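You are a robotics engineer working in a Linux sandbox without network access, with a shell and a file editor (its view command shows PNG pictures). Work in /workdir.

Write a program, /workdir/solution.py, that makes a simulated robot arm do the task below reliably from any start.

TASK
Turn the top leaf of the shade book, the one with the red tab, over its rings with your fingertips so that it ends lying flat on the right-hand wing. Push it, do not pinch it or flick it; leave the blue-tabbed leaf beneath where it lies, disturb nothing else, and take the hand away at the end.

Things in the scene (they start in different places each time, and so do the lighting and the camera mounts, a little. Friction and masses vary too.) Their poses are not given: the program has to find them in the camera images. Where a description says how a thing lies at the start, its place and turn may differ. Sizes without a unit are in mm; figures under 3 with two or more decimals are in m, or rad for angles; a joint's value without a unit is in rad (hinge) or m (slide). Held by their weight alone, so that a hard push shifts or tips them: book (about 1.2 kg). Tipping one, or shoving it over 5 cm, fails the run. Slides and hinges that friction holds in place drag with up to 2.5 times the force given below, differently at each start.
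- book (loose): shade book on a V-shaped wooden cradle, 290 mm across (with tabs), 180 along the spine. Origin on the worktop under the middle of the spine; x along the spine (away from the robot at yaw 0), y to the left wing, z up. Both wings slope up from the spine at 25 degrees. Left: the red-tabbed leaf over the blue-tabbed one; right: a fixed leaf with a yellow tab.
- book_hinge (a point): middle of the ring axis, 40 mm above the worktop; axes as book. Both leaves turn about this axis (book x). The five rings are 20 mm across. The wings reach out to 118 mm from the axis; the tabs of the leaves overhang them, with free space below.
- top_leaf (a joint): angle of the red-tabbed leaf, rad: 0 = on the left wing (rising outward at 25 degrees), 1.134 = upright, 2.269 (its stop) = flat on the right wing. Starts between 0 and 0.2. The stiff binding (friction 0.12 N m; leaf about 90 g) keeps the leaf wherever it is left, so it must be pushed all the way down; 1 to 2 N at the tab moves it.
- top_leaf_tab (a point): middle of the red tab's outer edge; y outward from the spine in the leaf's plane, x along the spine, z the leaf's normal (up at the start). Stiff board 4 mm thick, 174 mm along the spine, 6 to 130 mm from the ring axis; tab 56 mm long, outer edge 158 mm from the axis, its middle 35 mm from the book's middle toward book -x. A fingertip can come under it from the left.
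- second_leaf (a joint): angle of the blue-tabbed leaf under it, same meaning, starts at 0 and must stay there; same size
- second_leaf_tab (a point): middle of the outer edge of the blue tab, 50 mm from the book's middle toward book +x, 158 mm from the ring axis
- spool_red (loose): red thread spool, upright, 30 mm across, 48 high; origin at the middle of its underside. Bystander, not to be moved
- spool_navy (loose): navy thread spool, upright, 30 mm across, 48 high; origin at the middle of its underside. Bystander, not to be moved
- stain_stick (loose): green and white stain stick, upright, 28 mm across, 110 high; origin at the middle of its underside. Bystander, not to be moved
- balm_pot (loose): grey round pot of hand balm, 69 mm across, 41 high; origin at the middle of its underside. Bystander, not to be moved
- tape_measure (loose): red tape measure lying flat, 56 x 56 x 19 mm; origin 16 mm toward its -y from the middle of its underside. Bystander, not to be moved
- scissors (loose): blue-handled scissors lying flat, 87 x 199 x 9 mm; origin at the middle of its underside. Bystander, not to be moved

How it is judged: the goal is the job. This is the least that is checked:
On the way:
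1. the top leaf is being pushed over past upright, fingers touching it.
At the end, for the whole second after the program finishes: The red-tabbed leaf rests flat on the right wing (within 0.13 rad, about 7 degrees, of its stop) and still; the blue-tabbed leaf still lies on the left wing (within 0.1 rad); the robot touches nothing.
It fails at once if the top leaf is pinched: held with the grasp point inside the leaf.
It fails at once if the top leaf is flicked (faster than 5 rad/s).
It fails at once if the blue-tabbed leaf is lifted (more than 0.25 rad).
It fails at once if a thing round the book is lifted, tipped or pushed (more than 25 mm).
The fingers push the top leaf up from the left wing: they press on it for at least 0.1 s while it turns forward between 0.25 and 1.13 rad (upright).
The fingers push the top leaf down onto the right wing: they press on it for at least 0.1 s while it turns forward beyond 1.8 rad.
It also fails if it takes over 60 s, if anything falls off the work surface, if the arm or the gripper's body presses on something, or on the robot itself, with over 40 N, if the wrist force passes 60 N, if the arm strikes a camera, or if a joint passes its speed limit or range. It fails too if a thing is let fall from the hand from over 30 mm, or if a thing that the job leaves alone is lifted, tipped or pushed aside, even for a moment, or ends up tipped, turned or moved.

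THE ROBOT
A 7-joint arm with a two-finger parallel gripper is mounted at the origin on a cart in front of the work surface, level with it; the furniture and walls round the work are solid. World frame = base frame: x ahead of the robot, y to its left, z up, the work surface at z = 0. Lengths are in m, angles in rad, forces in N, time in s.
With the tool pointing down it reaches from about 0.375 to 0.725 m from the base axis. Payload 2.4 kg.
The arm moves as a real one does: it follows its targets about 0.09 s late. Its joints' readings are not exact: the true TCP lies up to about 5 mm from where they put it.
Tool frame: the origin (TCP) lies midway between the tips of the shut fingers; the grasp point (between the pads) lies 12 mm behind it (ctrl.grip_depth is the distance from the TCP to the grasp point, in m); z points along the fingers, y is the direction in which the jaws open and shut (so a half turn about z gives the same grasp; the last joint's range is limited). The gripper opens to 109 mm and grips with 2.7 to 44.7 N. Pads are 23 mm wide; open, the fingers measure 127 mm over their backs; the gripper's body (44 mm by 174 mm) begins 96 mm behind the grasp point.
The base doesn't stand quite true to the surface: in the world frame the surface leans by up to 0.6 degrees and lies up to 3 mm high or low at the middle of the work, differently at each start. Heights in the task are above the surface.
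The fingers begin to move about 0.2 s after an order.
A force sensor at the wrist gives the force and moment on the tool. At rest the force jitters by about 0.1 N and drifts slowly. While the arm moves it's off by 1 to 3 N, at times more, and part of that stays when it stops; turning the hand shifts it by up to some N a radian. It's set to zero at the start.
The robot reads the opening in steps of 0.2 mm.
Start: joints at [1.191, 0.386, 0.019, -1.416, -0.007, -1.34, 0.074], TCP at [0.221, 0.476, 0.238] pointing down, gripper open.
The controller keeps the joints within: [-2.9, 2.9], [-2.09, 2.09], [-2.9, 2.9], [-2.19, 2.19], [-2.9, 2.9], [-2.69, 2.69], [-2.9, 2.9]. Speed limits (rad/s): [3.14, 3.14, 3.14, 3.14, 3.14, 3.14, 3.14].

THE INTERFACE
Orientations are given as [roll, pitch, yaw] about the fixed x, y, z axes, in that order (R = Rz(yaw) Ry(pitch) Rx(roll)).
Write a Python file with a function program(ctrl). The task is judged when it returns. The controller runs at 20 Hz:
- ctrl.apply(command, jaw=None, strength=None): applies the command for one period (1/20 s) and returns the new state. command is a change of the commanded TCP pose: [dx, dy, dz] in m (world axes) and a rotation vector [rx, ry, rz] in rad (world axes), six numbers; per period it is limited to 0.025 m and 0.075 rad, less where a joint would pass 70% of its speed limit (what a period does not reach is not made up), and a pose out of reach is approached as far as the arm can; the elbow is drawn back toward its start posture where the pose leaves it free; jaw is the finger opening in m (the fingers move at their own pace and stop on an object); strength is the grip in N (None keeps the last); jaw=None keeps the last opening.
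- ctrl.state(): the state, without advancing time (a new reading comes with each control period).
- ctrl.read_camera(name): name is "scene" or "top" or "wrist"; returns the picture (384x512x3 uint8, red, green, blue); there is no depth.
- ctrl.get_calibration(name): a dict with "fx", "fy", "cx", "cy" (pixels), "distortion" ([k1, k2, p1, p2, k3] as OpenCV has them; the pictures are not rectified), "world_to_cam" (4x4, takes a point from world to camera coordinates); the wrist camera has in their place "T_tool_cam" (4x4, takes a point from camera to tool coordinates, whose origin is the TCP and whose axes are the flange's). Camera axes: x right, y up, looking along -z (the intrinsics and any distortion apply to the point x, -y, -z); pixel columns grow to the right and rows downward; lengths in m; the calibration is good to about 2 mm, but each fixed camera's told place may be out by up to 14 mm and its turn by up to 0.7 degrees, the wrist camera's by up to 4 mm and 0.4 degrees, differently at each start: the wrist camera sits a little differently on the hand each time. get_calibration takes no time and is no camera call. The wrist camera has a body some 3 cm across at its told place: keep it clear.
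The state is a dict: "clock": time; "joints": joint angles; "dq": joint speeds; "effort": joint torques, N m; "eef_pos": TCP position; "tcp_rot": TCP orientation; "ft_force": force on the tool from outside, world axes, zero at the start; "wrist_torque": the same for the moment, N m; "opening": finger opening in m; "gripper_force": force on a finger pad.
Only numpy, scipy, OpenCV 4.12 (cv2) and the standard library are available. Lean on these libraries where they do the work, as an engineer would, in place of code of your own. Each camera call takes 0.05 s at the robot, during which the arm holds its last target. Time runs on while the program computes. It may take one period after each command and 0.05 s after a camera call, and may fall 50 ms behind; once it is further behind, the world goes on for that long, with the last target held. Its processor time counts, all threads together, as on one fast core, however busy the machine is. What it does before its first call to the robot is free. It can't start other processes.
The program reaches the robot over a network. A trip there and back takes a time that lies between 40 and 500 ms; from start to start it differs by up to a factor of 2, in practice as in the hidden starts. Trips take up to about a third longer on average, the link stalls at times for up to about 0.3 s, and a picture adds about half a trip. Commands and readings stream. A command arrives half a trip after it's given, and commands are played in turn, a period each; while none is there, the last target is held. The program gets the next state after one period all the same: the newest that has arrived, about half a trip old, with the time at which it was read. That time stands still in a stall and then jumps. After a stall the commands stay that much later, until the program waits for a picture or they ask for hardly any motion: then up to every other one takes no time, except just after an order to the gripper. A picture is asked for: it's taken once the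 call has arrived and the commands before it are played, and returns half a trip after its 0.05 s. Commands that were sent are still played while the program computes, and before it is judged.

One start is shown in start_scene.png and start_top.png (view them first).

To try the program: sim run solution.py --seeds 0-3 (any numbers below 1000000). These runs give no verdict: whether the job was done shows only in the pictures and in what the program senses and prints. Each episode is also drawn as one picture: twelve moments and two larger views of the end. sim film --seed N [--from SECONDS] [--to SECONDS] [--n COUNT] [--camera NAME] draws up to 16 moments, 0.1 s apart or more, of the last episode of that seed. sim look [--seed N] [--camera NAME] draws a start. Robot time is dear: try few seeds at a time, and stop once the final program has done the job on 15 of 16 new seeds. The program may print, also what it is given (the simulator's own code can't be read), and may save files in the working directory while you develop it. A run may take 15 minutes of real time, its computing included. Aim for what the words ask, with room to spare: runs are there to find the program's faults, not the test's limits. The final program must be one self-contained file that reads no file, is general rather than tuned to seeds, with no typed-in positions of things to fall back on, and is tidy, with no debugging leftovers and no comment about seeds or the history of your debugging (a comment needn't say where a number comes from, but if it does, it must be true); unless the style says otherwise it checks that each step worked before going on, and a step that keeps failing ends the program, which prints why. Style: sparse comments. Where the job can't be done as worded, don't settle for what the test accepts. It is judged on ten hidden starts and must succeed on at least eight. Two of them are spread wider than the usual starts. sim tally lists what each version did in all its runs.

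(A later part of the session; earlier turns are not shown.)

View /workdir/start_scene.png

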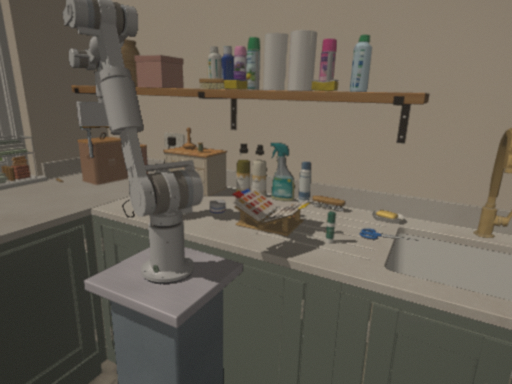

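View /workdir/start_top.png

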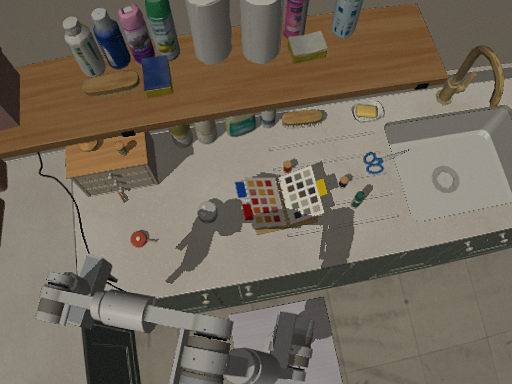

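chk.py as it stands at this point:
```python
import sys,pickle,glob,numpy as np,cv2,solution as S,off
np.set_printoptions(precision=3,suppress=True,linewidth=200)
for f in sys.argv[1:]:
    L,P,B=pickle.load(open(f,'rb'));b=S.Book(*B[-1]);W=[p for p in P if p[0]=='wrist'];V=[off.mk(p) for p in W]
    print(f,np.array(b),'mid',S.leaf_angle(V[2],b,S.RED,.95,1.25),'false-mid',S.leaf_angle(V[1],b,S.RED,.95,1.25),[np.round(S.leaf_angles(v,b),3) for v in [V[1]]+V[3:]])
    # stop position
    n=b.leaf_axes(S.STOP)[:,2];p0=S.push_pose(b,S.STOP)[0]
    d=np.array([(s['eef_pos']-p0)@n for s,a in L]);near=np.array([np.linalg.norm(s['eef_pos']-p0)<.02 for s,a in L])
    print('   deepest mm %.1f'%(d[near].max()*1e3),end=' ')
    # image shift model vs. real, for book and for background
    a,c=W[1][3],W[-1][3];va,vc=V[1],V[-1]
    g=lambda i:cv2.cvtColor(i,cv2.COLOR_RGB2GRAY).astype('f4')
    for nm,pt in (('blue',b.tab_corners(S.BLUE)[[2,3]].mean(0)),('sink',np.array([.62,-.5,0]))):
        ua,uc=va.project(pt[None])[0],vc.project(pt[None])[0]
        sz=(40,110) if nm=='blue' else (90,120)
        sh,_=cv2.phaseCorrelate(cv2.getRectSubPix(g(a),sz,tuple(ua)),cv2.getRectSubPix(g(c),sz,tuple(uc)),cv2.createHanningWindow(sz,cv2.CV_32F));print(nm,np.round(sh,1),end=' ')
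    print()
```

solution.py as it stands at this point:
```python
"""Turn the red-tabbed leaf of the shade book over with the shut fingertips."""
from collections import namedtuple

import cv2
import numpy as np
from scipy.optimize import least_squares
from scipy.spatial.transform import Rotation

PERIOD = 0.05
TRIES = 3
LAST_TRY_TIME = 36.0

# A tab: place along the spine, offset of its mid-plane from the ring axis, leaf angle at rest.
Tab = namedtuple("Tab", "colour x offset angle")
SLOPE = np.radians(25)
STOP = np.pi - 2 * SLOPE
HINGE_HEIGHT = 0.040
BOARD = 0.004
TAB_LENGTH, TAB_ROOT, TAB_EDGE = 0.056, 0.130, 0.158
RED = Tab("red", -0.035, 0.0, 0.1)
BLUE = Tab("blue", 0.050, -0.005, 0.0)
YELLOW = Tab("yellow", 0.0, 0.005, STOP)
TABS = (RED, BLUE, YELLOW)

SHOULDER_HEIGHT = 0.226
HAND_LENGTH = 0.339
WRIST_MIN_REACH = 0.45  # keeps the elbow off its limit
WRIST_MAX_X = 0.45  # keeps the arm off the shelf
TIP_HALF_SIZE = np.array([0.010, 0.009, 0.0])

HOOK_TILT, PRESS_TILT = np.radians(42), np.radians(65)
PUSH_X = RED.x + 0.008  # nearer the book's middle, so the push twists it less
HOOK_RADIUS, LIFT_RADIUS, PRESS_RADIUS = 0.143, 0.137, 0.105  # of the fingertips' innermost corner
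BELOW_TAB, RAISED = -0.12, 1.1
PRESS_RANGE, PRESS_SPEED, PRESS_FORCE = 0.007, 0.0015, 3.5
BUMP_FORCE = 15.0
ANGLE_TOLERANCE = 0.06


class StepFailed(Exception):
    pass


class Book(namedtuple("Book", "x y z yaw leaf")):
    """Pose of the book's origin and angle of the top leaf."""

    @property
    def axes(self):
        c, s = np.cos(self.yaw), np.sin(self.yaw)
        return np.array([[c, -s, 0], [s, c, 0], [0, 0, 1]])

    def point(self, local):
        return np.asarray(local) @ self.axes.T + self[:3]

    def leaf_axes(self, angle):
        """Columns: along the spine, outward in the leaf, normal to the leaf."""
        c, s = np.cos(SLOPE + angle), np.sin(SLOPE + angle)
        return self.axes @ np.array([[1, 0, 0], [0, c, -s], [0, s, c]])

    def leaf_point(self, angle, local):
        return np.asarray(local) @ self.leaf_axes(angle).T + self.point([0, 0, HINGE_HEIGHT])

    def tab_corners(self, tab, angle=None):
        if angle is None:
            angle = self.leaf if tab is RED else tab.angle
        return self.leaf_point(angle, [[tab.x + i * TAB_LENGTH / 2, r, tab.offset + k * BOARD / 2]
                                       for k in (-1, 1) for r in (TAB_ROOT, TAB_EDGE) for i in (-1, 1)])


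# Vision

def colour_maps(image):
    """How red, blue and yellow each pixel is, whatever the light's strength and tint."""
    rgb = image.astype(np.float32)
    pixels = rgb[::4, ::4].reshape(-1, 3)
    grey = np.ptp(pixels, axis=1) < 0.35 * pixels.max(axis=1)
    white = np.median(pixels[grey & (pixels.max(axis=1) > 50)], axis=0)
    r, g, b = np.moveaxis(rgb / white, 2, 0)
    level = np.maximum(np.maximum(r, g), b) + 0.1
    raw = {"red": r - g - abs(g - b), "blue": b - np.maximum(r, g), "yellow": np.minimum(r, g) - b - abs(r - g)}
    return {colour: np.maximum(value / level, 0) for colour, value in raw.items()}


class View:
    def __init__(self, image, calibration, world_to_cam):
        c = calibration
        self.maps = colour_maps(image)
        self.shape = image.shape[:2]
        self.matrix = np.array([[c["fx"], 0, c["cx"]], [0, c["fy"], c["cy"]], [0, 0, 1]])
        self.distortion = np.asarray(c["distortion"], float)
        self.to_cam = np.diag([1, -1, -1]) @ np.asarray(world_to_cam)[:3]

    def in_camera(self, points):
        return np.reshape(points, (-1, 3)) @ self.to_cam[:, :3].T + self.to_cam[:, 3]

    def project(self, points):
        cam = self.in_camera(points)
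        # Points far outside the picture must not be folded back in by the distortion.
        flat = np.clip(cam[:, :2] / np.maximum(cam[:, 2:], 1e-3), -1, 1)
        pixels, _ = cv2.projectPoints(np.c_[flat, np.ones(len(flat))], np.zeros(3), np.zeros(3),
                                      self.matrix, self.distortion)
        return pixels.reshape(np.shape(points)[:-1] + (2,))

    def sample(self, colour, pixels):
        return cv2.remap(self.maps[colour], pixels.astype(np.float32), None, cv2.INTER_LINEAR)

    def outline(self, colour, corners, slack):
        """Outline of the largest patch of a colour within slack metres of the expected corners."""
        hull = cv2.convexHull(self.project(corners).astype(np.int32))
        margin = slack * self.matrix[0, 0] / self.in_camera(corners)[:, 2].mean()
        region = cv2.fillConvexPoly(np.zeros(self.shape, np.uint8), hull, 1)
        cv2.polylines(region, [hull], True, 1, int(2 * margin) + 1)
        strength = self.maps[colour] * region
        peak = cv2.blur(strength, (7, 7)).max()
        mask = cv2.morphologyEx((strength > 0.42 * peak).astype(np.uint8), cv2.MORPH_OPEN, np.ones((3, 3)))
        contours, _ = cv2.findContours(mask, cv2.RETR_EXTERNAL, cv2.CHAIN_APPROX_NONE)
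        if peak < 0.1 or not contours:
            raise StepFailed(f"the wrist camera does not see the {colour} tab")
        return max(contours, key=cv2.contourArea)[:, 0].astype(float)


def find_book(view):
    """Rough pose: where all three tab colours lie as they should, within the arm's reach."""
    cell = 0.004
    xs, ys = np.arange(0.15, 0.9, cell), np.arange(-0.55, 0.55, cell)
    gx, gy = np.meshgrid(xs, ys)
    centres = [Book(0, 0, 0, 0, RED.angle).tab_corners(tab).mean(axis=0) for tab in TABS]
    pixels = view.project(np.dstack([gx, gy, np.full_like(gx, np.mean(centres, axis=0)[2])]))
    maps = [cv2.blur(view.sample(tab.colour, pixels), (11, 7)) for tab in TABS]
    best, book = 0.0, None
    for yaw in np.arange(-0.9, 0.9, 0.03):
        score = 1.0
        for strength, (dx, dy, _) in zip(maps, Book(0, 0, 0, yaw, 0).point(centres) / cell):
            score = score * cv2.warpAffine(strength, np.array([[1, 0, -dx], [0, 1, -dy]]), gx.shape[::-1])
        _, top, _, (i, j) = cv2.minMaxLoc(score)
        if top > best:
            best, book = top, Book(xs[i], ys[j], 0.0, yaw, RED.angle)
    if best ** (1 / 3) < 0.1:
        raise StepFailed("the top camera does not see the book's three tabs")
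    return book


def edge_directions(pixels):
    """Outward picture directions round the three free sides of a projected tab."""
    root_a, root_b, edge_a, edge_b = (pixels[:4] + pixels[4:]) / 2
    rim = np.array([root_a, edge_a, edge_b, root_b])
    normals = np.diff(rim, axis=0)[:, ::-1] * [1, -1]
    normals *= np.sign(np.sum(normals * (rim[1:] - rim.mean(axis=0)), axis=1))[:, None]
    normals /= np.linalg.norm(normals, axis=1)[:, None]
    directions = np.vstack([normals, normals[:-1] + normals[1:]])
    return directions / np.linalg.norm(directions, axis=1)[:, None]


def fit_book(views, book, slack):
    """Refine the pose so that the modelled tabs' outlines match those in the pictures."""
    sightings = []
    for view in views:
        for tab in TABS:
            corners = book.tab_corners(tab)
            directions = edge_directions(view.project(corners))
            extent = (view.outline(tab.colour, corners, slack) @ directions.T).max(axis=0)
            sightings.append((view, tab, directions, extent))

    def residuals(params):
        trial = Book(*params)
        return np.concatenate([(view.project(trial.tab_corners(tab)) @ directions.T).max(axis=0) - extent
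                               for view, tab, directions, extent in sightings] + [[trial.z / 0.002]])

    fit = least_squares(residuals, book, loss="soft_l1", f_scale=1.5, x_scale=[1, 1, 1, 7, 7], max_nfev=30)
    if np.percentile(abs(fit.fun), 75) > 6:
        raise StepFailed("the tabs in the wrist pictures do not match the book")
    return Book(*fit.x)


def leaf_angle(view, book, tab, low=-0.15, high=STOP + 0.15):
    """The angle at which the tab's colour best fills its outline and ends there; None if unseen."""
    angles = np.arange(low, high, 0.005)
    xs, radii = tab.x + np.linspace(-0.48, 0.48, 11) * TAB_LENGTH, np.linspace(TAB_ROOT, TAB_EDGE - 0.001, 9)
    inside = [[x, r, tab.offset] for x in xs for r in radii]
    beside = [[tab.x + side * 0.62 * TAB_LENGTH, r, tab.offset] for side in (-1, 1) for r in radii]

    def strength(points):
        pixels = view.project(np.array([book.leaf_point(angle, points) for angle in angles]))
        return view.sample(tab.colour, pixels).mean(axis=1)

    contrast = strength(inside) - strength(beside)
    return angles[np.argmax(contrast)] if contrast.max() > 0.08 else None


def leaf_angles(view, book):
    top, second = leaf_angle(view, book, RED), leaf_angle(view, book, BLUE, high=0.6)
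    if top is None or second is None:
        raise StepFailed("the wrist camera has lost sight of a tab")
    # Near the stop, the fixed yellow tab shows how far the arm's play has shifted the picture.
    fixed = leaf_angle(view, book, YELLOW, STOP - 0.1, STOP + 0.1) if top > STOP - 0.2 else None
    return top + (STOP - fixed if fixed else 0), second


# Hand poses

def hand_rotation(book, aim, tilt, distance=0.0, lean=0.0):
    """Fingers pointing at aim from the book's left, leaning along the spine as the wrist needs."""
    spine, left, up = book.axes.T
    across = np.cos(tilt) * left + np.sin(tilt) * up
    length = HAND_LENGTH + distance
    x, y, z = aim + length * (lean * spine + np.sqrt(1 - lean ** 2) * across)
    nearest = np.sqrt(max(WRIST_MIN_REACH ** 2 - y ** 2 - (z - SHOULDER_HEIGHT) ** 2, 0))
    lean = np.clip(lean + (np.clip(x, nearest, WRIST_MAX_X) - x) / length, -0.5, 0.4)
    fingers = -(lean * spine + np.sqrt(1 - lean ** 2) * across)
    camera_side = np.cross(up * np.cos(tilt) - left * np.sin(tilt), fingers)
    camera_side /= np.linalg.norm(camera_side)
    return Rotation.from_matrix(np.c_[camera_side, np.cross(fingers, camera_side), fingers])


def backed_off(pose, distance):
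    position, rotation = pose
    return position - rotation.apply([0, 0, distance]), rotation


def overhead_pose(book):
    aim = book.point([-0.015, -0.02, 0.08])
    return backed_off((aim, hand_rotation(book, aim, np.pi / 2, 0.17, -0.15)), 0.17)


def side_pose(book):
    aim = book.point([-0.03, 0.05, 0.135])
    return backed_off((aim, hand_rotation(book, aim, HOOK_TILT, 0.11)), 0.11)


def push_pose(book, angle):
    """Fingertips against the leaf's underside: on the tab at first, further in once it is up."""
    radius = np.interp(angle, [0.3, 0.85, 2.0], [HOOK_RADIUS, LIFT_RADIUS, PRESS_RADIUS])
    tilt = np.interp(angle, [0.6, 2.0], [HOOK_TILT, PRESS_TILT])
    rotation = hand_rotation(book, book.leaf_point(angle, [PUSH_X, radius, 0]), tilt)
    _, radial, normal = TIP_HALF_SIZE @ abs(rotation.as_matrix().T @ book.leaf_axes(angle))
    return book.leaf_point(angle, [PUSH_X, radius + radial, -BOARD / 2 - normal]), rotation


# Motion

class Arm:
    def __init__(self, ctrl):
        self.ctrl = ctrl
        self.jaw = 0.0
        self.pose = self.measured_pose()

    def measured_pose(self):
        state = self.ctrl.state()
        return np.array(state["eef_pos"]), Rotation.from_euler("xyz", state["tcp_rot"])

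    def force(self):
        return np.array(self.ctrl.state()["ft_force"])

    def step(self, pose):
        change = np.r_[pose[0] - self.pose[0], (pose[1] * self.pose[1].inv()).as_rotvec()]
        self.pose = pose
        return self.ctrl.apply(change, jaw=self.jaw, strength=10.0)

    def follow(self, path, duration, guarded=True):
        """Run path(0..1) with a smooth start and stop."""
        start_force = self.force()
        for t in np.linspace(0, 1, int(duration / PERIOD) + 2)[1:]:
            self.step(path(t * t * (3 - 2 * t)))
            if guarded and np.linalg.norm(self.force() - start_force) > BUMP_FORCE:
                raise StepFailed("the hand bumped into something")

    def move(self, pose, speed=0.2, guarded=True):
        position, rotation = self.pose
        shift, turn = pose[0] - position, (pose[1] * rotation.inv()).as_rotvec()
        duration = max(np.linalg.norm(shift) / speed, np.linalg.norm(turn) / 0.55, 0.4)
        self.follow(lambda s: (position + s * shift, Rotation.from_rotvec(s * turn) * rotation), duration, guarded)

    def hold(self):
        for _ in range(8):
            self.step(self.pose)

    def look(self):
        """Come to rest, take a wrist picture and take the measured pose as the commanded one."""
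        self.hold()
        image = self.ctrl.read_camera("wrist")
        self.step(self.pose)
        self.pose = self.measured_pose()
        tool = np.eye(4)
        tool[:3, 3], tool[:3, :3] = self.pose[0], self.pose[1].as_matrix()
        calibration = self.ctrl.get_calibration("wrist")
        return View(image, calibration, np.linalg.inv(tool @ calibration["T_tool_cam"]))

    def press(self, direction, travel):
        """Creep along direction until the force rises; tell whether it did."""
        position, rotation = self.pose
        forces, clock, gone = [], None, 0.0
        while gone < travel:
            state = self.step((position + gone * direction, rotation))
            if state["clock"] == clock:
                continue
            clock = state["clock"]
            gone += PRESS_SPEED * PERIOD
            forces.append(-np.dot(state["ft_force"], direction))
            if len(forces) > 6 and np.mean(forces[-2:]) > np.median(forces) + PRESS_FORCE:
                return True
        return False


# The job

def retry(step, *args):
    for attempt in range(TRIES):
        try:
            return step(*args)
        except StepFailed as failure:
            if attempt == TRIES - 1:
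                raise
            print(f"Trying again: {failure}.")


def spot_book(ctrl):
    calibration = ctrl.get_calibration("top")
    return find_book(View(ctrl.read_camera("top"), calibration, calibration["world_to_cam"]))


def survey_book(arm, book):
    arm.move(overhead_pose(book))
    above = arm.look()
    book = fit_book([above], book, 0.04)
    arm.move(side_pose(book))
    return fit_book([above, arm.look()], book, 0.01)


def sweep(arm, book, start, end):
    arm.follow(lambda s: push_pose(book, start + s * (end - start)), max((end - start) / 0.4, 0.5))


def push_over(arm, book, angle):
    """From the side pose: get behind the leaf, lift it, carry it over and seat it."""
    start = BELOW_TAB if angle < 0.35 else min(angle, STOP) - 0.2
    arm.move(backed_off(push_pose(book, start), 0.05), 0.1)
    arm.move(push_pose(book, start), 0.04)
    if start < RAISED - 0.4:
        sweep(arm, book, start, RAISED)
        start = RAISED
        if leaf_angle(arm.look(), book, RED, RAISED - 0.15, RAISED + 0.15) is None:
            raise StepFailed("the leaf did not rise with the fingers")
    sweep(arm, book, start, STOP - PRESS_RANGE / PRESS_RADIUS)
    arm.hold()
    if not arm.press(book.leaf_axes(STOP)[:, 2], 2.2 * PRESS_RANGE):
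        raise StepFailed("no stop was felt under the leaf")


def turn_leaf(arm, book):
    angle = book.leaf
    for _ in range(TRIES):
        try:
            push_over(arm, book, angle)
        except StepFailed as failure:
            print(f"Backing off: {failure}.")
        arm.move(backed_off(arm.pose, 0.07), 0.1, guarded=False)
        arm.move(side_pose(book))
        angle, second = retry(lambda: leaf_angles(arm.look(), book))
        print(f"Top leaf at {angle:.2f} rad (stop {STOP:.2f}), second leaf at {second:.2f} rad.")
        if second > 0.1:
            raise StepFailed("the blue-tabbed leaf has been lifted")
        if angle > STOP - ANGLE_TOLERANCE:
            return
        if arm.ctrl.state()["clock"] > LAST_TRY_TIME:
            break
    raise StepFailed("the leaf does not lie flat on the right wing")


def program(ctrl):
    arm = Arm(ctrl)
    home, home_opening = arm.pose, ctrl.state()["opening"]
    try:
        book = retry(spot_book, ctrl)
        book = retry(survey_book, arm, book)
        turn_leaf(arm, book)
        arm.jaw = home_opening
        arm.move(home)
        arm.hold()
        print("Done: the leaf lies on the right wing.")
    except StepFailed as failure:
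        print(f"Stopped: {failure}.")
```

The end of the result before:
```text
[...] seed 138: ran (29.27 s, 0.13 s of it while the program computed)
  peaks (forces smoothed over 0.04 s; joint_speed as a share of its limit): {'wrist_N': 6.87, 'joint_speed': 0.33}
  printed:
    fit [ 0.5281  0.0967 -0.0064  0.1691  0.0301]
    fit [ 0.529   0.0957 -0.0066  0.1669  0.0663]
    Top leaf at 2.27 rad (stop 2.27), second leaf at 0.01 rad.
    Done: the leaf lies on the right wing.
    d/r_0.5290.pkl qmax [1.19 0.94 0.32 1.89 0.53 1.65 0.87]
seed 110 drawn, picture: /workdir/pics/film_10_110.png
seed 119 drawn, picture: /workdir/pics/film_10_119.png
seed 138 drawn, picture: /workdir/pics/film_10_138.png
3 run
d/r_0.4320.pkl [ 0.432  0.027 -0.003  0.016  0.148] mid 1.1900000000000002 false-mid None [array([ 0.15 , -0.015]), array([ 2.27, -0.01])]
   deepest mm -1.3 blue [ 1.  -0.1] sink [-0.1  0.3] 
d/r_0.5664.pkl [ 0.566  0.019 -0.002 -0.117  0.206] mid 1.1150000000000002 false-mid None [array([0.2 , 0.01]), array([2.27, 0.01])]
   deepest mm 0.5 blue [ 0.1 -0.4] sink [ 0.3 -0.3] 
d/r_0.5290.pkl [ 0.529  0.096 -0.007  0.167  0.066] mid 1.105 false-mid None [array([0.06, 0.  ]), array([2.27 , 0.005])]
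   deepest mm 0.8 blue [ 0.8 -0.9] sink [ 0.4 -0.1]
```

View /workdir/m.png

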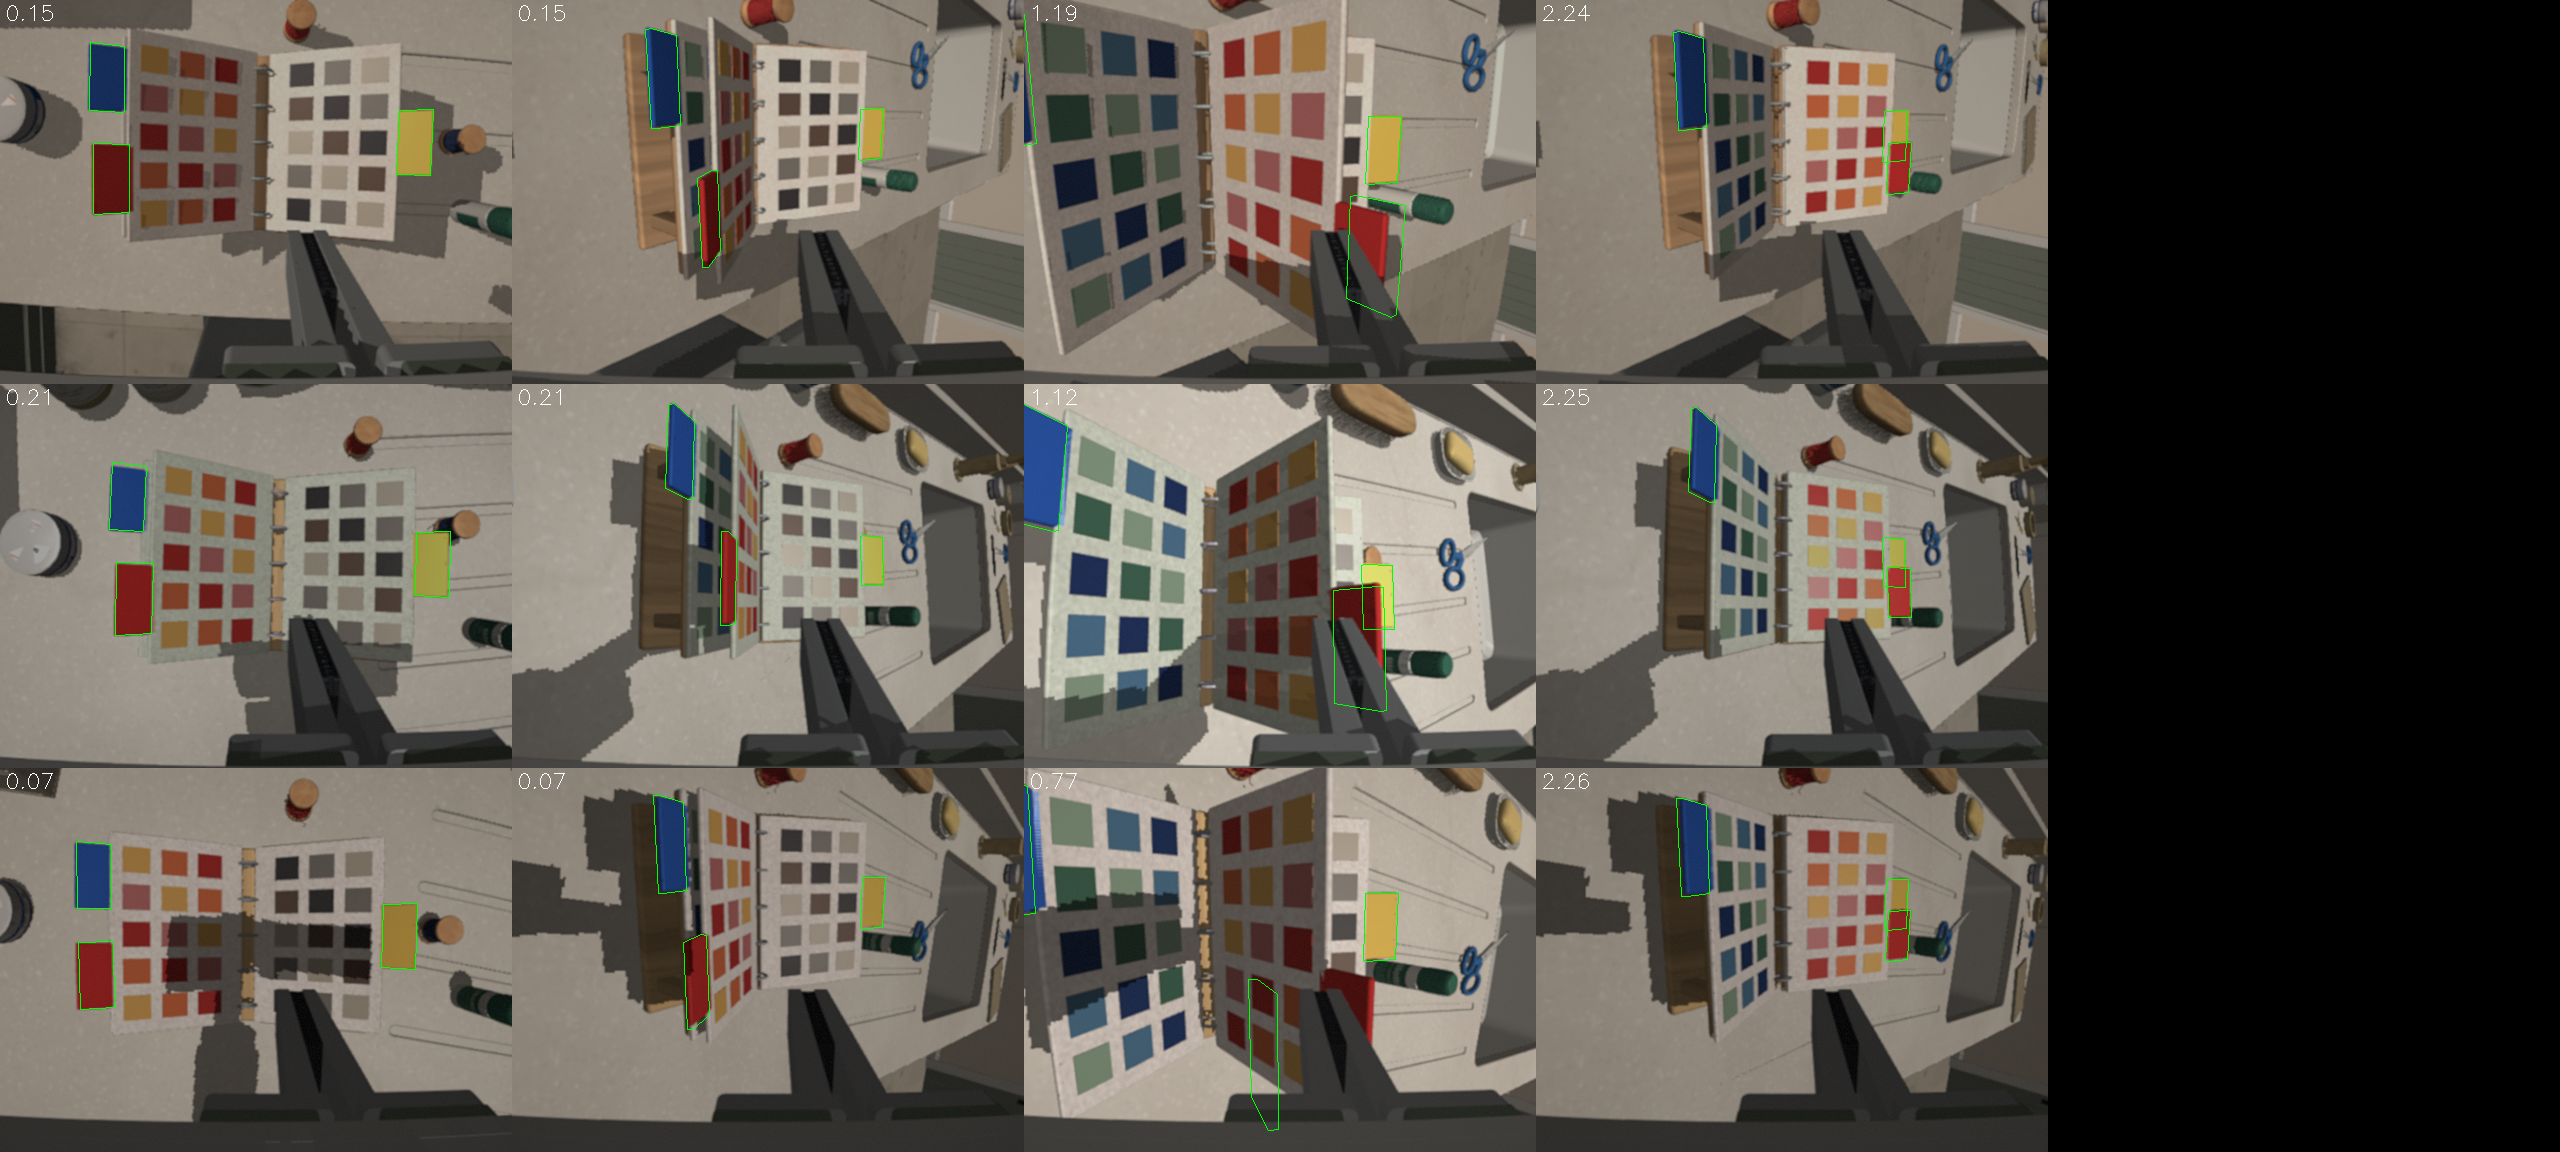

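```bash
cd /workdir; cat > wide.py <<'E'
import pickle,itertools,numpy as np,solution as S
np.set_printoptions(precision=3,suppress=True,linewidth=200)
L,P=pickle.load(open('d/p1.pkl','rb'));c=P[1][1];im=P[1][3]
rows=[]
for x,y,yaw in itertools.product([.39,.43,.5,.57,.61],[-.21,0,.14,.21],[-.35,-.2,0,.2,.35]):
    b=S.Book(x,y,0,yaw,0);m=[]
    for pose in (S.overhead_pose(b),S.side_pose(b)):
        W=np.eye(4);W[:3,3]=pose[0];W[:3,:3]=pose[1].as_matrix();v=S.View(im[:8,:8]*0+100,c,np.linalg.inv(W@c['T_tool_cam']))
        px=v.project(np.vstack([b.tab_corners(t) for t in S.TABS]+[b.tab_corners(S.RED,S.STOP)]));m.append(min(px.min(),(np.array([512,340])-px).min()))
    poses=[S.overhead_pose(b),S.side_pose(b),S.backed_off(S.push_pose(b,-.12),.05),S.backed_off(S.push_pose(b,2.27),.07)]+[S.push_pose(b,a) for a in np.linspace(-.12,2.27,25)]
    w=np.array([S.backed_off(p,.339)[0] for p in poses]);reach=np.linalg.norm(w-[0,0,.226],axis=1)
    body=[[i*.022,j*.087,-k] for i in(-1,1) for j in(-1,1) for k in(.108,.18)]+[[.085,-.023,-.178]]
    pts=np.vstack([p+R.apply(body) for p,R in poses])
    chest=np.linalg.norm(np.maximum(np.maximum([.63,.335,0]-pts,pts-[.8,.6,.2]),0),axis=1).min()
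    shelf=np.linalg.norm(np.maximum(np.maximum([.6,-.5,.45]-pts,pts-[.8,1,.8]),0),axis=1).min()
    rows.append([x,y,yaw,*m,reach.min(),reach.max(),w[w[:,2]>.38,0].max(),pts[:,2].min(),chest,shelf])
A=np.array(rows);print('x y yaw fovO fovS reachmin reachmax wristx bodyz chest shelf');print(A.min(0));print(A.max(0))
print(A[(A[:,4]<5)|(A[:,3]<15)|(A[:,5]<.43)|(A[:,7]>.5)|(A[:,9]<.01)|(A[:,10]<.02)])
E
python3 wide.py; sed -i 's/book.point(\[-0.03, 0.05, 0.135\])/book.point([-0.015, 0.05, 0.135])/' solution.py; python3 wide.py
```

```text
x y yaw fovO fovS reachmin reachmax wristx bodyz chest shelf
[ 0.39  -0.21  -0.35  68.33  22.67   0.41   0.491  0.351  0.066  0.     0.022]
[ 0.61   0.21   0.35  69.335 50.431  0.56   0.855  0.511  0.084  0.303  0.196]
[[ 0.39  -0.21   0.35  68.346 50.431  0.41   0.54   0.4    0.071  0.303  0.193]
 [ 0.57   0.14  -0.35  68.335 29.02   0.526  0.776  0.471  0.066  0.     0.034]
 [ 0.57   0.21  -0.35  68.335 29.02   0.559  0.83   0.471  0.066  0.     0.034]
 [ 0.61  -0.21  -0.35  68.951 29.149  0.484  0.595  0.511  0.066  0.163  0.022]
 [ 0.61   0.    -0.35  68.951 29.149  0.482  0.705  0.511  0.066  0.     0.022]
 [ 0.61   0.14  -0.35  68.951 29.149  0.526  0.802  0.511  0.066  0.     0.022]
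 [ 0.61   0.14  -0.2   68.931 27.268  0.514  0.747  0.467  0.066  0.     0.023]
 [ 0.61   0.21  -0.35  68.951 29.149  0.56   0.855  0.511  0.066  0.     0.022]
 [ 0.61   0.21  -0.2   68.931 27.268  0.545  0.802  0.467  0.066  0.     0.023]]
x y yaw fovO fovS reachmin reachmax wristx bodyz chest shelf
[ 0.39  -0.21  -0.35  68.33  44.354  0.41   0.491  0.351  0.066  0.     0.022]
[ 0.61   0.21   0.35  69.335 55.692  0.56   0.855  0.511  0.084  0.303  0.196]
[[ 0.39  -0.21   0.35  68.346 49.079  0.41   0.54   0.4    0.071  0.303  0.193]
 [ 0.57   0.14  -0.35  68.335 46.483  0.526  0.776  0.471  0.066  0.     0.034]
 [ 0.57   0.21  -0.35  68.335 46.483  0.559  0.83   0.471  0.066  0.     0.034]
 [ 0.61  -0.21  -0.35  68.951 46.483  0.484  0.595  0.511  0.066  0.163  0.022]
 [ 0.61   0.    -0.35  68.951 46.483  0.482  0.705  0.511  0.066  0.     0.022]
 [ 0.61   0.14  -0.35  68.951 46.483  0.526  0.802  0.511  0.066  0.     0.022]
 [ 0.61   0.14  -0.2   68.931 46.294  0.514  0.747  0.467  0.066  0.     0.023]
 [ 0.61   0.21  -0.35  68.951 46.483  0.56   0.855  0.511  0.066  0.     0.022]
 [ 0.61   0.21  -0.2   68.931 46.294  0.545  0.802  0.467  0.066  0.     0.023]]
```

```bash
cd /workdir; sed -i 's/contrast.max() > 0.08/contrast.max() > 0.05/' solution.py; python3 chk.py d/r_*.pkl d/old/r_*.pkl | grep mid; sed -n '160,400p' solution.py; sim run solution.py --seeds 2001-2005
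```

```text
d/r_0.4320.pkl [ 0.432  0.027 -0.003  0.016  0.148] mid 1.1900000000000002 false-mid None [array([ 0.15 , -0.015]), array([ 2.27, -0.01])]
d/r_0.5290.pkl [ 0.529  0.096 -0.007  0.167  0.066] mid 1.105 false-mid None [array([0.06, 0.  ]), array([2.27 , 0.005])]
d/r_0.5664.pkl [ 0.566  0.019 -0.002 -0.117  0.206] mid 1.1150000000000002 false-mid None [array([0.2 , 0.01]), array([2.27, 0.01])]
d/old/r_0.4320.pkl [ 0.432  0.027 -0.003  0.016  0.148] mid 1.11 false-mid None [array([ 0.15 , -0.015]), array([2.265, 0.02 ])]
d/old/r_0.4504.pkl [ 0.45   0.014 -0.004  0.128  0.025] mid 1.1150000000000002 false-mid None [array([0.02, 0.  ]), array([2.26 , 0.005])]
d/old/r_0.5205.pkl [ 0.52   0.118 -0.003 -0.089  0.048] mid 1.105 false-mid None [array([0.04, 0.01]), array([1.11, 0.02]), array([2.26, 0.02])]
d/old/r_0.5664.pkl [ 0.566  0.019 -0.002 -0.117  0.206] mid 1.1150000000000002 false-mid None [array([0.2 , 0.01]), array([1.13, 0.01]), array([2.255, 0.005])]
            directions = edge_directions(view.project(corners))
            extent = (view.outline(tab.colour, corners, slack) @ directions.T).max(axis=0)
            sightings.append((view, tab, directions, extent))

    def residuals(params):
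        trial = Book(*params)
        return np.concatenate([(view.project(trial.tab_corners(tab)) @ directions.T).max(axis=0) - extent
                               for view, tab, directions, extent in sightings] + [[trial.z / 0.002]])

    fit = least_squares(residuals, book, loss="soft_l1", f_scale=1.5, x_scale=[1, 1, 1, 7, 7], max_nfev=30)
    if np.percentile(abs(fit.fun), 75) > 6:
        raise StepFailed("the tabs in the wrist pictures do not match the book")
    return Book(*fit.x)


def leaf_angle(view, book, tab, low=-0.15, high=STOP + 0.15):
    """The angle at which the tab's colour best fills its outline and ends there; None if unseen."""
    angles = np.arange(low, high, 0.005)
    xs, radii = tab.x + np.linspace(-0.48, 0.48, 11) * TAB_LENGTH, np.linspace(TAB_ROOT, TAB_EDGE - 0.001, 9)
    inside = [[x, r, tab.offset] for x in xs for r in radii]
    beside = [[tab.x + side * 0.62 * TAB_LENGTH, r, tab.offset] for side in (-1, 1) for r in radii]

    def strength(points):
        pixels = view.project(np.array([book.leaf_point(angle, points) for angle in angles]))
        return view.sample(tab.colour, pixels).mean(axis=1)

    contrast = strength(inside) - strength(beside)
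    return angles[np.argmax(contrast)] if contrast.max() > 0.05 else None


def leaf_angles(view, book):
    top, second = leaf_angle(view, book, RED), leaf_angle(view, book, BLUE, high=0.6)
    if top is None or second is None:
        raise StepFailed("the wrist camera has lost sight of a tab")
    # Near the stop, the fixed yellow tab shows how far the arm's play has shifted the picture.
    fixed = leaf_angle(view, book, YELLOW, STOP - 0.1, STOP + 0.1) if top > STOP - 0.2 else None
    return top + (STOP - fixed if fixed else 0), second


# Hand poses

def hand_rotation(book, aim, tilt, distance=0.0, lean=0.0):
    """Fingers pointing at aim from the book's left, leaning along the spine as the wrist needs."""
    spine, left, up = book.axes.T
    across = np.cos(tilt) * left + np.sin(tilt) * up
    length = HAND_LENGTH + distance
    x, y, z = aim + length * (lean * spine + np.sqrt(1 - lean ** 2) * across)
    nearest = np.sqrt(max(WRIST_MIN_REACH ** 2 - y ** 2 - (z - SHOULDER_HEIGHT) ** 2, 0))
    lean = np.clip(lean + (np.clip(x, nearest, WRIST_MAX_X) - x) / length, -0.5, 0.4)
    fingers = -(lean * spine + np.sqrt(1 - lean ** 2) * across)
    camera_side = np.cross(up * np.cos(tilt) - left * np.sin(tilt), fingers)
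    camera_side /= np.linalg.norm(camera_side)
    return Rotation.from_matrix(np.c_[camera_side, np.cross(fingers, camera_side), fingers])


def backed_off(pose, distance):
    position, rotation = pose
    return position - rotation.apply([0, 0, distance]), rotation


def overhead_pose(book):
    aim = book.point([-0.015, -0.02, 0.08])
    return backed_off((aim, hand_rotation(book, aim, np.pi / 2, 0.17, -0.15)), 0.17)


def side_pose(book):
    aim = book.point([-0.015, 0.05, 0.135])
    return backed_off((aim, hand_rotation(book, aim, HOOK_TILT, 0.11)), 0.11)


def push_pose(book, angle):
    """Fingertips against the leaf's underside: on the tab at first, further in once it is up."""
    radius = np.interp(angle, [0.3, 0.85, 2.0], [HOOK_RADIUS, LIFT_RADIUS, PRESS_RADIUS])
    tilt = np.interp(angle, [0.6, 2.0], [HOOK_TILT, PRESS_TILT])
    rotation = hand_rotation(book, book.leaf_point(angle, [PUSH_X, radius, 0]), tilt)
    _, radial, normal = TIP_HALF_SIZE @ abs(rotation.as_matrix().T @ book.leaf_axes(angle))
    return book.leaf_point(angle, [PUSH_X, radius + radial, -BOARD / 2 - normal]), rotation


# Motion

class Arm:
    def __init__(self, ctrl):
        self.ctrl = ctrl
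        self.jaw = 0.0
        self.pose = self.measured_pose()

    def measured_pose(self):
        state = self.ctrl.state()
        return np.array(state["eef_pos"]), Rotation.from_euler("xyz", state["tcp_rot"])

    def force(self):
        return np.array(self.ctrl.state()["ft_force"])

    def step(self, pose):
        change = np.r_[pose[0] - self.pose[0], (pose[1] * self.pose[1].inv()).as_rotvec()]
        self.pose = pose
        return self.ctrl.apply(change, jaw=self.jaw, strength=10.0)

    def follow(self, path, duration, guarded=True):
        """Run path(0..1) with a smooth start and stop."""
        start_force = self.force()
        for t in np.linspace(0, 1, int(duration / PERIOD) + 2)[1:]:
            self.step(path(t * t * (3 - 2 * t)))
            if guarded and np.linalg.norm(self.force() - start_force) > BUMP_FORCE:
                raise StepFailed("the hand bumped into something")

    def move(self, pose, speed=0.2, guarded=True):
        position, rotation = self.pose
        shift, turn = pose[0] - position, (pose[1] * rotation.inv()).as_rotvec()
        duration = max(np.linalg.norm(shift) / speed, np.linalg.norm(turn) / 0.55, 0.4)
        self.follow(lambda s: (position + s * shift, Rotation.from_rotvec(s * turn) * rotation), duration, guarded)

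    def hold(self):
        for _ in range(8):
            self.step(self.pose)

    def look(self):
        """Come to rest, take a wrist picture and take the measured pose as the commanded one."""
        self.hold()
        image = self.ctrl.read_camera("wrist")
        self.step(self.pose)
        self.pose = self.measured_pose()
        tool = np.eye(4)
        tool[:3, 3], tool[:3, :3] = self.pose[0], self.pose[1].as_matrix()
        calibration = self.ctrl.get_calibration("wrist")
        return View(image, calibration, np.linalg.inv(tool @ calibration["T_tool_cam"]))

    def press(self, direction, travel):
        """Creep along direction until the force rises; tell whether it did."""
        position, rotation = self.pose
        forces, clock, gone = [], None, 0.0
        while gone < travel:
            state = self.step((position + gone * direction, rotation))
            if state["clock"] == clock:
                continue
            clock = state["clock"]
            gone += PRESS_SPEED * PERIOD
            forces.append(-np.dot(state["ft_force"], direction))
            if len(forces) > 6 and np.mean(forces[-2:]) > np.median(forces) + PRESS_FORCE:
                return True
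        return False


# The job

def retry(step, *args):
    for attempt in range(TRIES):
        try:
            return step(*args)
        except StepFailed as failure:
            if attempt == TRIES - 1:
                raise
            print(f"Trying again: {failure}.")


def spot_book(ctrl):
    calibration = ctrl.get_calibration("top")
    return find_book(View(ctrl.read_camera("top"), calibration, calibration["world_to_cam"]))


def survey_book(arm, book):
    arm.move(overhead_pose(book))
    above = arm.look()
    book = fit_book([above], book, 0.04)
    arm.move(side_pose(book))
    return fit_book([above, arm.look()], book, 0.01)


def sweep(arm, book, start, end):
    arm.follow(lambda s: push_pose(book, start + s * (end - start)), max((end - start) / 0.4, 0.5))


def push_over(arm, book, angle):
    """From the side pose: get behind the leaf, lift it, carry it over and seat it."""
    start = BELOW_TAB if angle < 0.35 else min(angle, STOP) - 0.2
    arm.move(backed_off(push_pose(book, start), 0.05), 0.1)
    arm.move(push_pose(book, start), 0.04)
    if start < RAISED - 0.4:
        sweep(arm, book, start, RAISED)
        start = RAISED
        if leaf_angle(arm.look(), book, RED, RAISED - 0.15, RAISED + 0.15) is None:
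            raise StepFailed("the leaf did not rise with the fingers")
    sweep(arm, book, start, STOP - PRESS_RANGE / PRESS_RADIUS)
    arm.hold()
    if not arm.press(book.leaf_axes(STOP)[:, 2], 2.2 * PRESS_RANGE):
        raise StepFailed("no stop was felt under the leaf")


def turn_leaf(arm, book):
    angle = book.leaf
    for _ in range(TRIES):
        try:
            push_over(arm, book, angle)
        except StepFailed as failure:
            print(f"Backing off: {failure}.")
        arm.move(backed_off(arm.pose, 0.07), 0.1, guarded=False)
        arm.move(side_pose(book))
        angle, second = retry(lambda: leaf_angles(arm.look(), book))
        print(f"Top leaf at {angle:.2f} rad (stop {STOP:.2f}), second leaf at {second:.2f} rad.")
        if second > 0.1:
            raise StepFailed("the blue-tabbed leaf has been lifted")
        if angle > STOP - ANGLE_TOLERANCE:
            return
        if arm.ctrl.state()["clock"] > LAST_TRY_TIME:
            break
    raise StepFailed("the leaf does not lie flat on the right wing")


def program(ctrl):
    arm = Arm(ctrl)
    home, home_opening = arm.pose, ctrl.state()["opening"]
    try:
        book = retry(spot_book, ctrl)
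        book = retry(survey_book, arm, book)
        turn_leaf(arm, book)
        arm.jaw = home_opening
        arm.move(home)
        arm.hold()
        print("Done: the leaf lies on the right wing.")
    except StepFailed as failure:
        print(f"Stopped: {failure}.")
seed 2001: ran (30.12 s, 0.05 s of it while the program computed)
  peaks (forces smoothed over 0.04 s; joint_speed as a share of its limit): {'wrist_N': 9.14, 'joint_speed': 0.38}
  printed:
    Top leaf at 2.26 rad (stop 2.27), second leaf at 0.01 rad.
    Done: the leaf lies on the right wing.
seed 2002: ran (28.88 s, 0.05 s of it while the program computed)
  peaks (forces smoothed over 0.04 s; joint_speed as a share of its limit): {'wrist_N': 6.4, 'joint_speed': 0.29}
  printed:
    Top leaf at 2.26 rad (stop 2.27), second leaf at -0.00 rad.
    Done: the leaf lies on the right wing.
seed 2003: ran (26.17 s, 0.05 s of it while the program computed)
  peaks (forces smoothed over 0.04 s; joint_speed as a share of its limit): {'wrist_N': 7.9, 'joint_speed': 0.3}
  printed:
    Top leaf at 2.27 rad (stop 2.27), second leaf at 0.00 rad.
    Done: the leaf lies on the right wing.
seed 2004: ran (29.0 s, 0.06 s of it while the program computed)
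  peaks (forces smoothed over 0.04 s; joint_speed as a share of its limit): {'wrist_N': 7.0, 'joint_speed': 0.42}
  printed:
    Top leaf at 2.27 rad (stop 2.27), second leaf at 0.01 rad.
    Done: the leaf lies on the right wing.
seed 2005: ran (30.47 s, 0.06 s of it while the program computed)
  peaks (forces smoothed over 0.04 s; joint_speed as a share of its limit): {'wrist_N': 9.41, 'joint_speed': 0.37}
  printed:
    Top leaf at 2.27 rad (stop 2.27), second leaf at 0.00 rad.
    Done: the leaf lies on the right wing.
seed 2001 drawn, picture: /workdir/pics/film_15_2001.png
seed 2002 drawn, picture: /workdir/pics/film_15_2002.png
seed 2003 drawn, picture: /workdir/pics/film_15_2003.png
seed 2004 drawn, picture: /workdir/pics/film_15_2004.png
seed 2005 drawn, picture: /workdir/pics/film_15_2005.png
5 run
```

```bash
cd /workdir; sim run solution.py --seeds 2006-2010 | grep -v printed
```

View /workdir/pics/film_15_2005.png

```text
seed 2006: ran (29.63 s, 0.12 s of it while the program computed)
  peaks (forces smoothed over 0.04 s; joint_speed as a share of its limit): {'wrist_N': 7.93, 'joint_speed': 0.27}
    Top leaf at 2.26 rad (stop 2.27), second leaf at -0.00 rad.
    Done: the leaf lies on the right wing.
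seed 2007: ran (28.39 s, 0.1 s of it while the program computed)
  peaks (forces smoothed over 0.04 s; joint_speed as a share of its limit): {'wrist_N': 6.65, 'joint_speed': 0.33}
    Top leaf at 2.26 rad (stop 2.27), second leaf at -0.00 rad.
    Done: the leaf lies on the right wing.
seed 2008: ran (28.77 s, 0.07 s of it while the program computed)
  peaks (forces smoothed over 0.04 s; joint_speed as a share of its limit): {'wrist_N': 6.56, 'joint_speed': 0.26}
    Top leaf at 2.27 rad (stop 2.27), second leaf at -0.01 rad.
    Done: the leaf lies on the right wing.
seed 2009: ran (27.11 s, 0.12 s of it while the program computed)
  peaks (forces smoothed over 0.04 s; joint_speed as a share of its limit): {'wrist_N': 7.48, 'joint_speed': 0.32}
    Top leaf at 2.26 rad (stop 2.27), second leaf at -0.01 rad.
    Done: the leaf lies on the right wing.
seed 2010: ran (28.17 s, 0.07 s of it while the program computed)
  peaks (forces smoothed over 0.04 s; joint_speed as a share of its limit): {'wrist_N': 6.35, 'joint_speed': 0.27}
    Top leaf at 2.27 rad (stop 2.27), second leaf at 0.01 rad.
    Done: the leaf lies on the right wing.
seed 2006 drawn, picture: /workdir/pics/film_20_2006.png
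seed 2007 drawn, picture: /workdir/pics/film_20_2007.png
seed 2008 drawn, picture: /workdir/pics/film_20_2008.png
seed 2009 drawn, picture: /workdir/pics/film_20_2009.png
seed 2010 drawn, picture: /workdir/pics/film_20_2010.png
5 run
```

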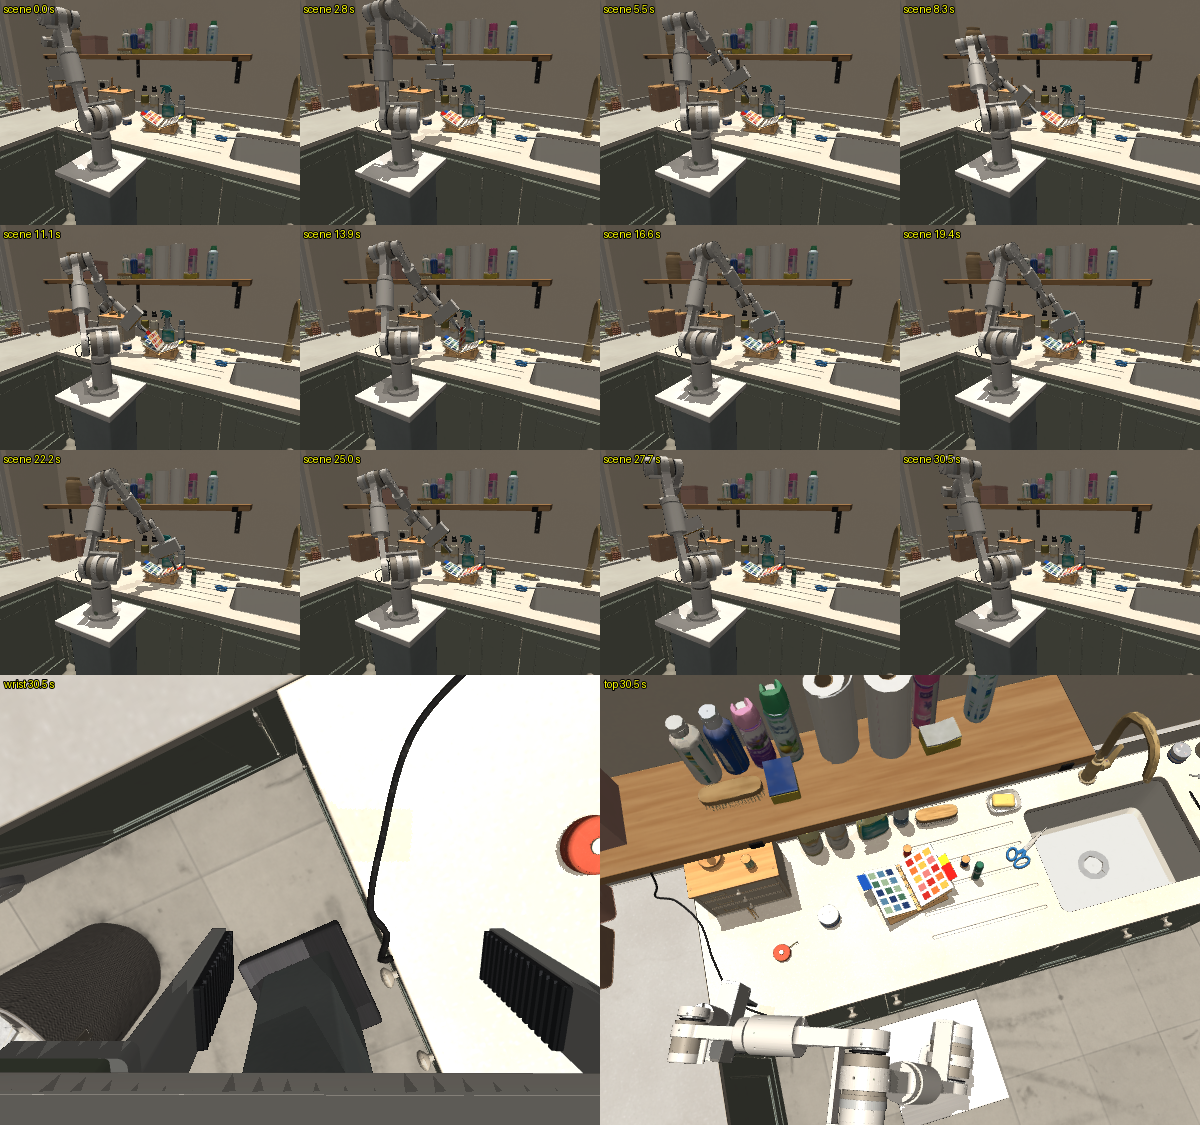

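```bash
cd /workdir; sim run solution.py --seeds 2011-2016 | grep -v printed; sim tally; sim film --seed 2001 --from 0 --to 60 --n 2 --camera top; python3 -c "
import cv2,glob;print(cv2.imread(glob.glob('pics/part_*_2001.png')[0]).shape)"
```

```text
seed 2011: ran (29.5 s, 0.05 s of it while the program computed)
  peaks (forces smoothed over 0.04 s; joint_speed as a share of its limit): {'wrist_N': 7.1, 'joint_speed': 0.41}
    Top leaf at 2.27 rad (stop 2.27), second leaf at -0.00 rad.
    Done: the leaf lies on the right wing.
seed 2012: ran (30.53 s, 0.11 s of it while the program computed)
  peaks (forces smoothed over 0.04 s; joint_speed as a share of its limit): {'wrist_N': 6.03, 'joint_speed': 0.39}
    Top leaf at 2.27 rad (stop 2.27), second leaf at 0.00 rad.
    Done: the leaf lies on the right wing.
seed 2013: ran (29.24 s, 0.11 s of it while the program computed)
  peaks (forces smoothed over 0.04 s; joint_speed as a share of its limit): {'wrist_N': 6.62, 'joint_speed': 0.46}
    Top leaf at 2.26 rad (stop 2.27), second leaf at 0.00 rad.
    Done: the leaf lies on the right wing.
seed 2014: ran (26.95 s, 0.12 s of it while the program computed)
  peaks (forces smoothed over 0.04 s; joint_speed as a share of its limit): {'wrist_N': 7.12, 'joint_speed': 0.29}
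    Top leaf at 2.26 rad (stop 2.27), second leaf at 0.01 rad.
    Done: the leaf lies on the right wing.
seed 2015: ran (29.5 s, 0.06 s of it while the program computed)
  peaks (forces smoothed over 0.04 s; joint_speed as a share of its limit): {'wrist_N': 6.66, 'joint_speed': 0.38}
    Top leaf at 2.27 rad (stop 2.27), second leaf at -0.00 rad.
    Done: the leaf lies on the right wing.
seed 2016: ran (30.52 s, 0.06 s of it while the program computed)
  peaks (forces smoothed over 0.04 s; joint_speed as a share of its limit): {'wrist_N': 6.88, 'joint_speed': 0.33}
    Top leaf at 2.27 rad (stop 2.27), second leaf at 0.02 rad.
    Done: the leaf lies on the right wing.
seed 2011 drawn, picture: /workdir/pics/film_26_2011.png
seed 2012 drawn, picture: /workdir/pics/film_26_2012.png
seed 2013 drawn, picture: /workdir/pics/film_26_2013.png
seed 2014 drawn, picture: /workdir/pics/film_26_2014.png
seed 2015 drawn, picture: /workdir/pics/film_26_2015.png
seed 2016 drawn, picture: /workdir/pics/film_26_2016.png
6 run
version 1, p0.py: 1 runs, on seeds 1; peak wrist force 0 N, highest fall 0 mm, largest shift of a thing to be left alone 0 mm
version 2, p1.py: 1 runs, on seeds 0; peak wrist force 1 N, highest fall 0 mm, largest shift of a thing to be left alone 0 mm
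version 3, dbg.py: 1 runs, on seeds 0; peak wrist force 10 N, highest fall 0 mm, largest shift of a thing to be left alone 0 mm
version 4, dbg.py: 4 runs, on seeds 110,115,118-119; peak wrist force 7 N, highest fall 0 mm, largest shift of a thing to be left alone 0 mm
version 5, dbg.py: 3 runs, on seeds 110,119,138; peak wrist force 7 N, highest fall 0 mm, largest shift of a thing to be left alone 0 mm
version 6, solution.py as it stands: 16 runs, on seeds 2001-2016; peak wrist force 9 N, highest fall 0 mm, largest shift of a thing to be left alone 0 mm
picture: /workdir/pics/part_1_2001.png
(450, 1200, 3)
```

```bash
cd /workdir; python3 - <<'E'
import cv2,glob,subprocess,numpy as np
o=[]
for s in range(2001,2017):
    f=subprocess.run(f'sim film --seed {s} --from 0 --to 60 --n 2 --camera top',shell=True,capture_output=True,text=True).stdout.split()[-1]
    im=cv2.imread(f);t=np.hstack([im[150:310,190:440],im[150:310,790:1040]]);cv2.putText(t,str(s),(2,155),0,.5,(0,0,255),2);o.append(t)
cv2.imwrite('m.png',np.vstack([np.hstack(o[i:i+4]) for i in range(0,16,4)]))
E
```

View /workdir/m.png

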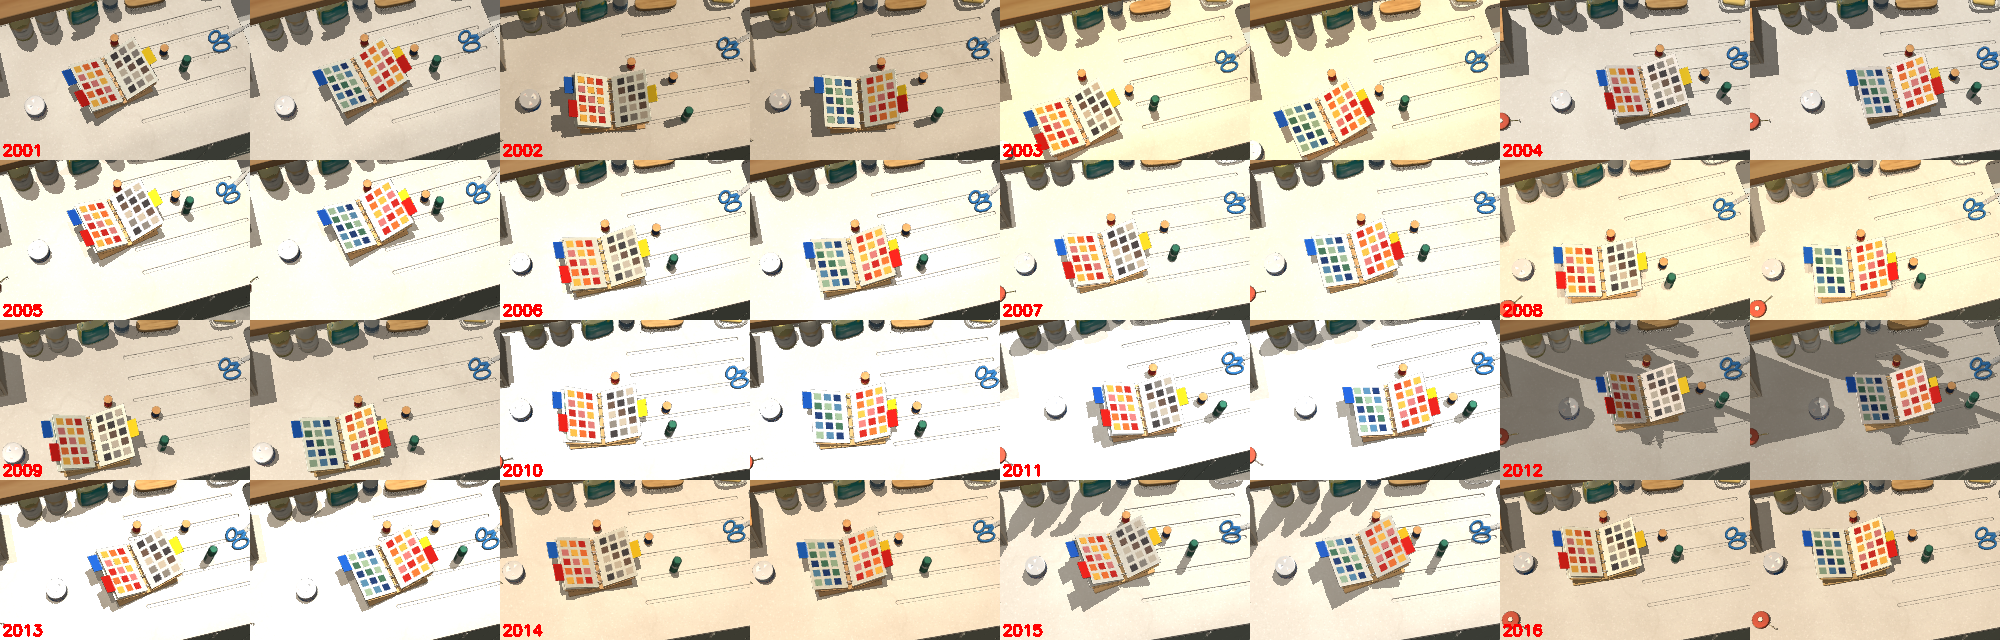

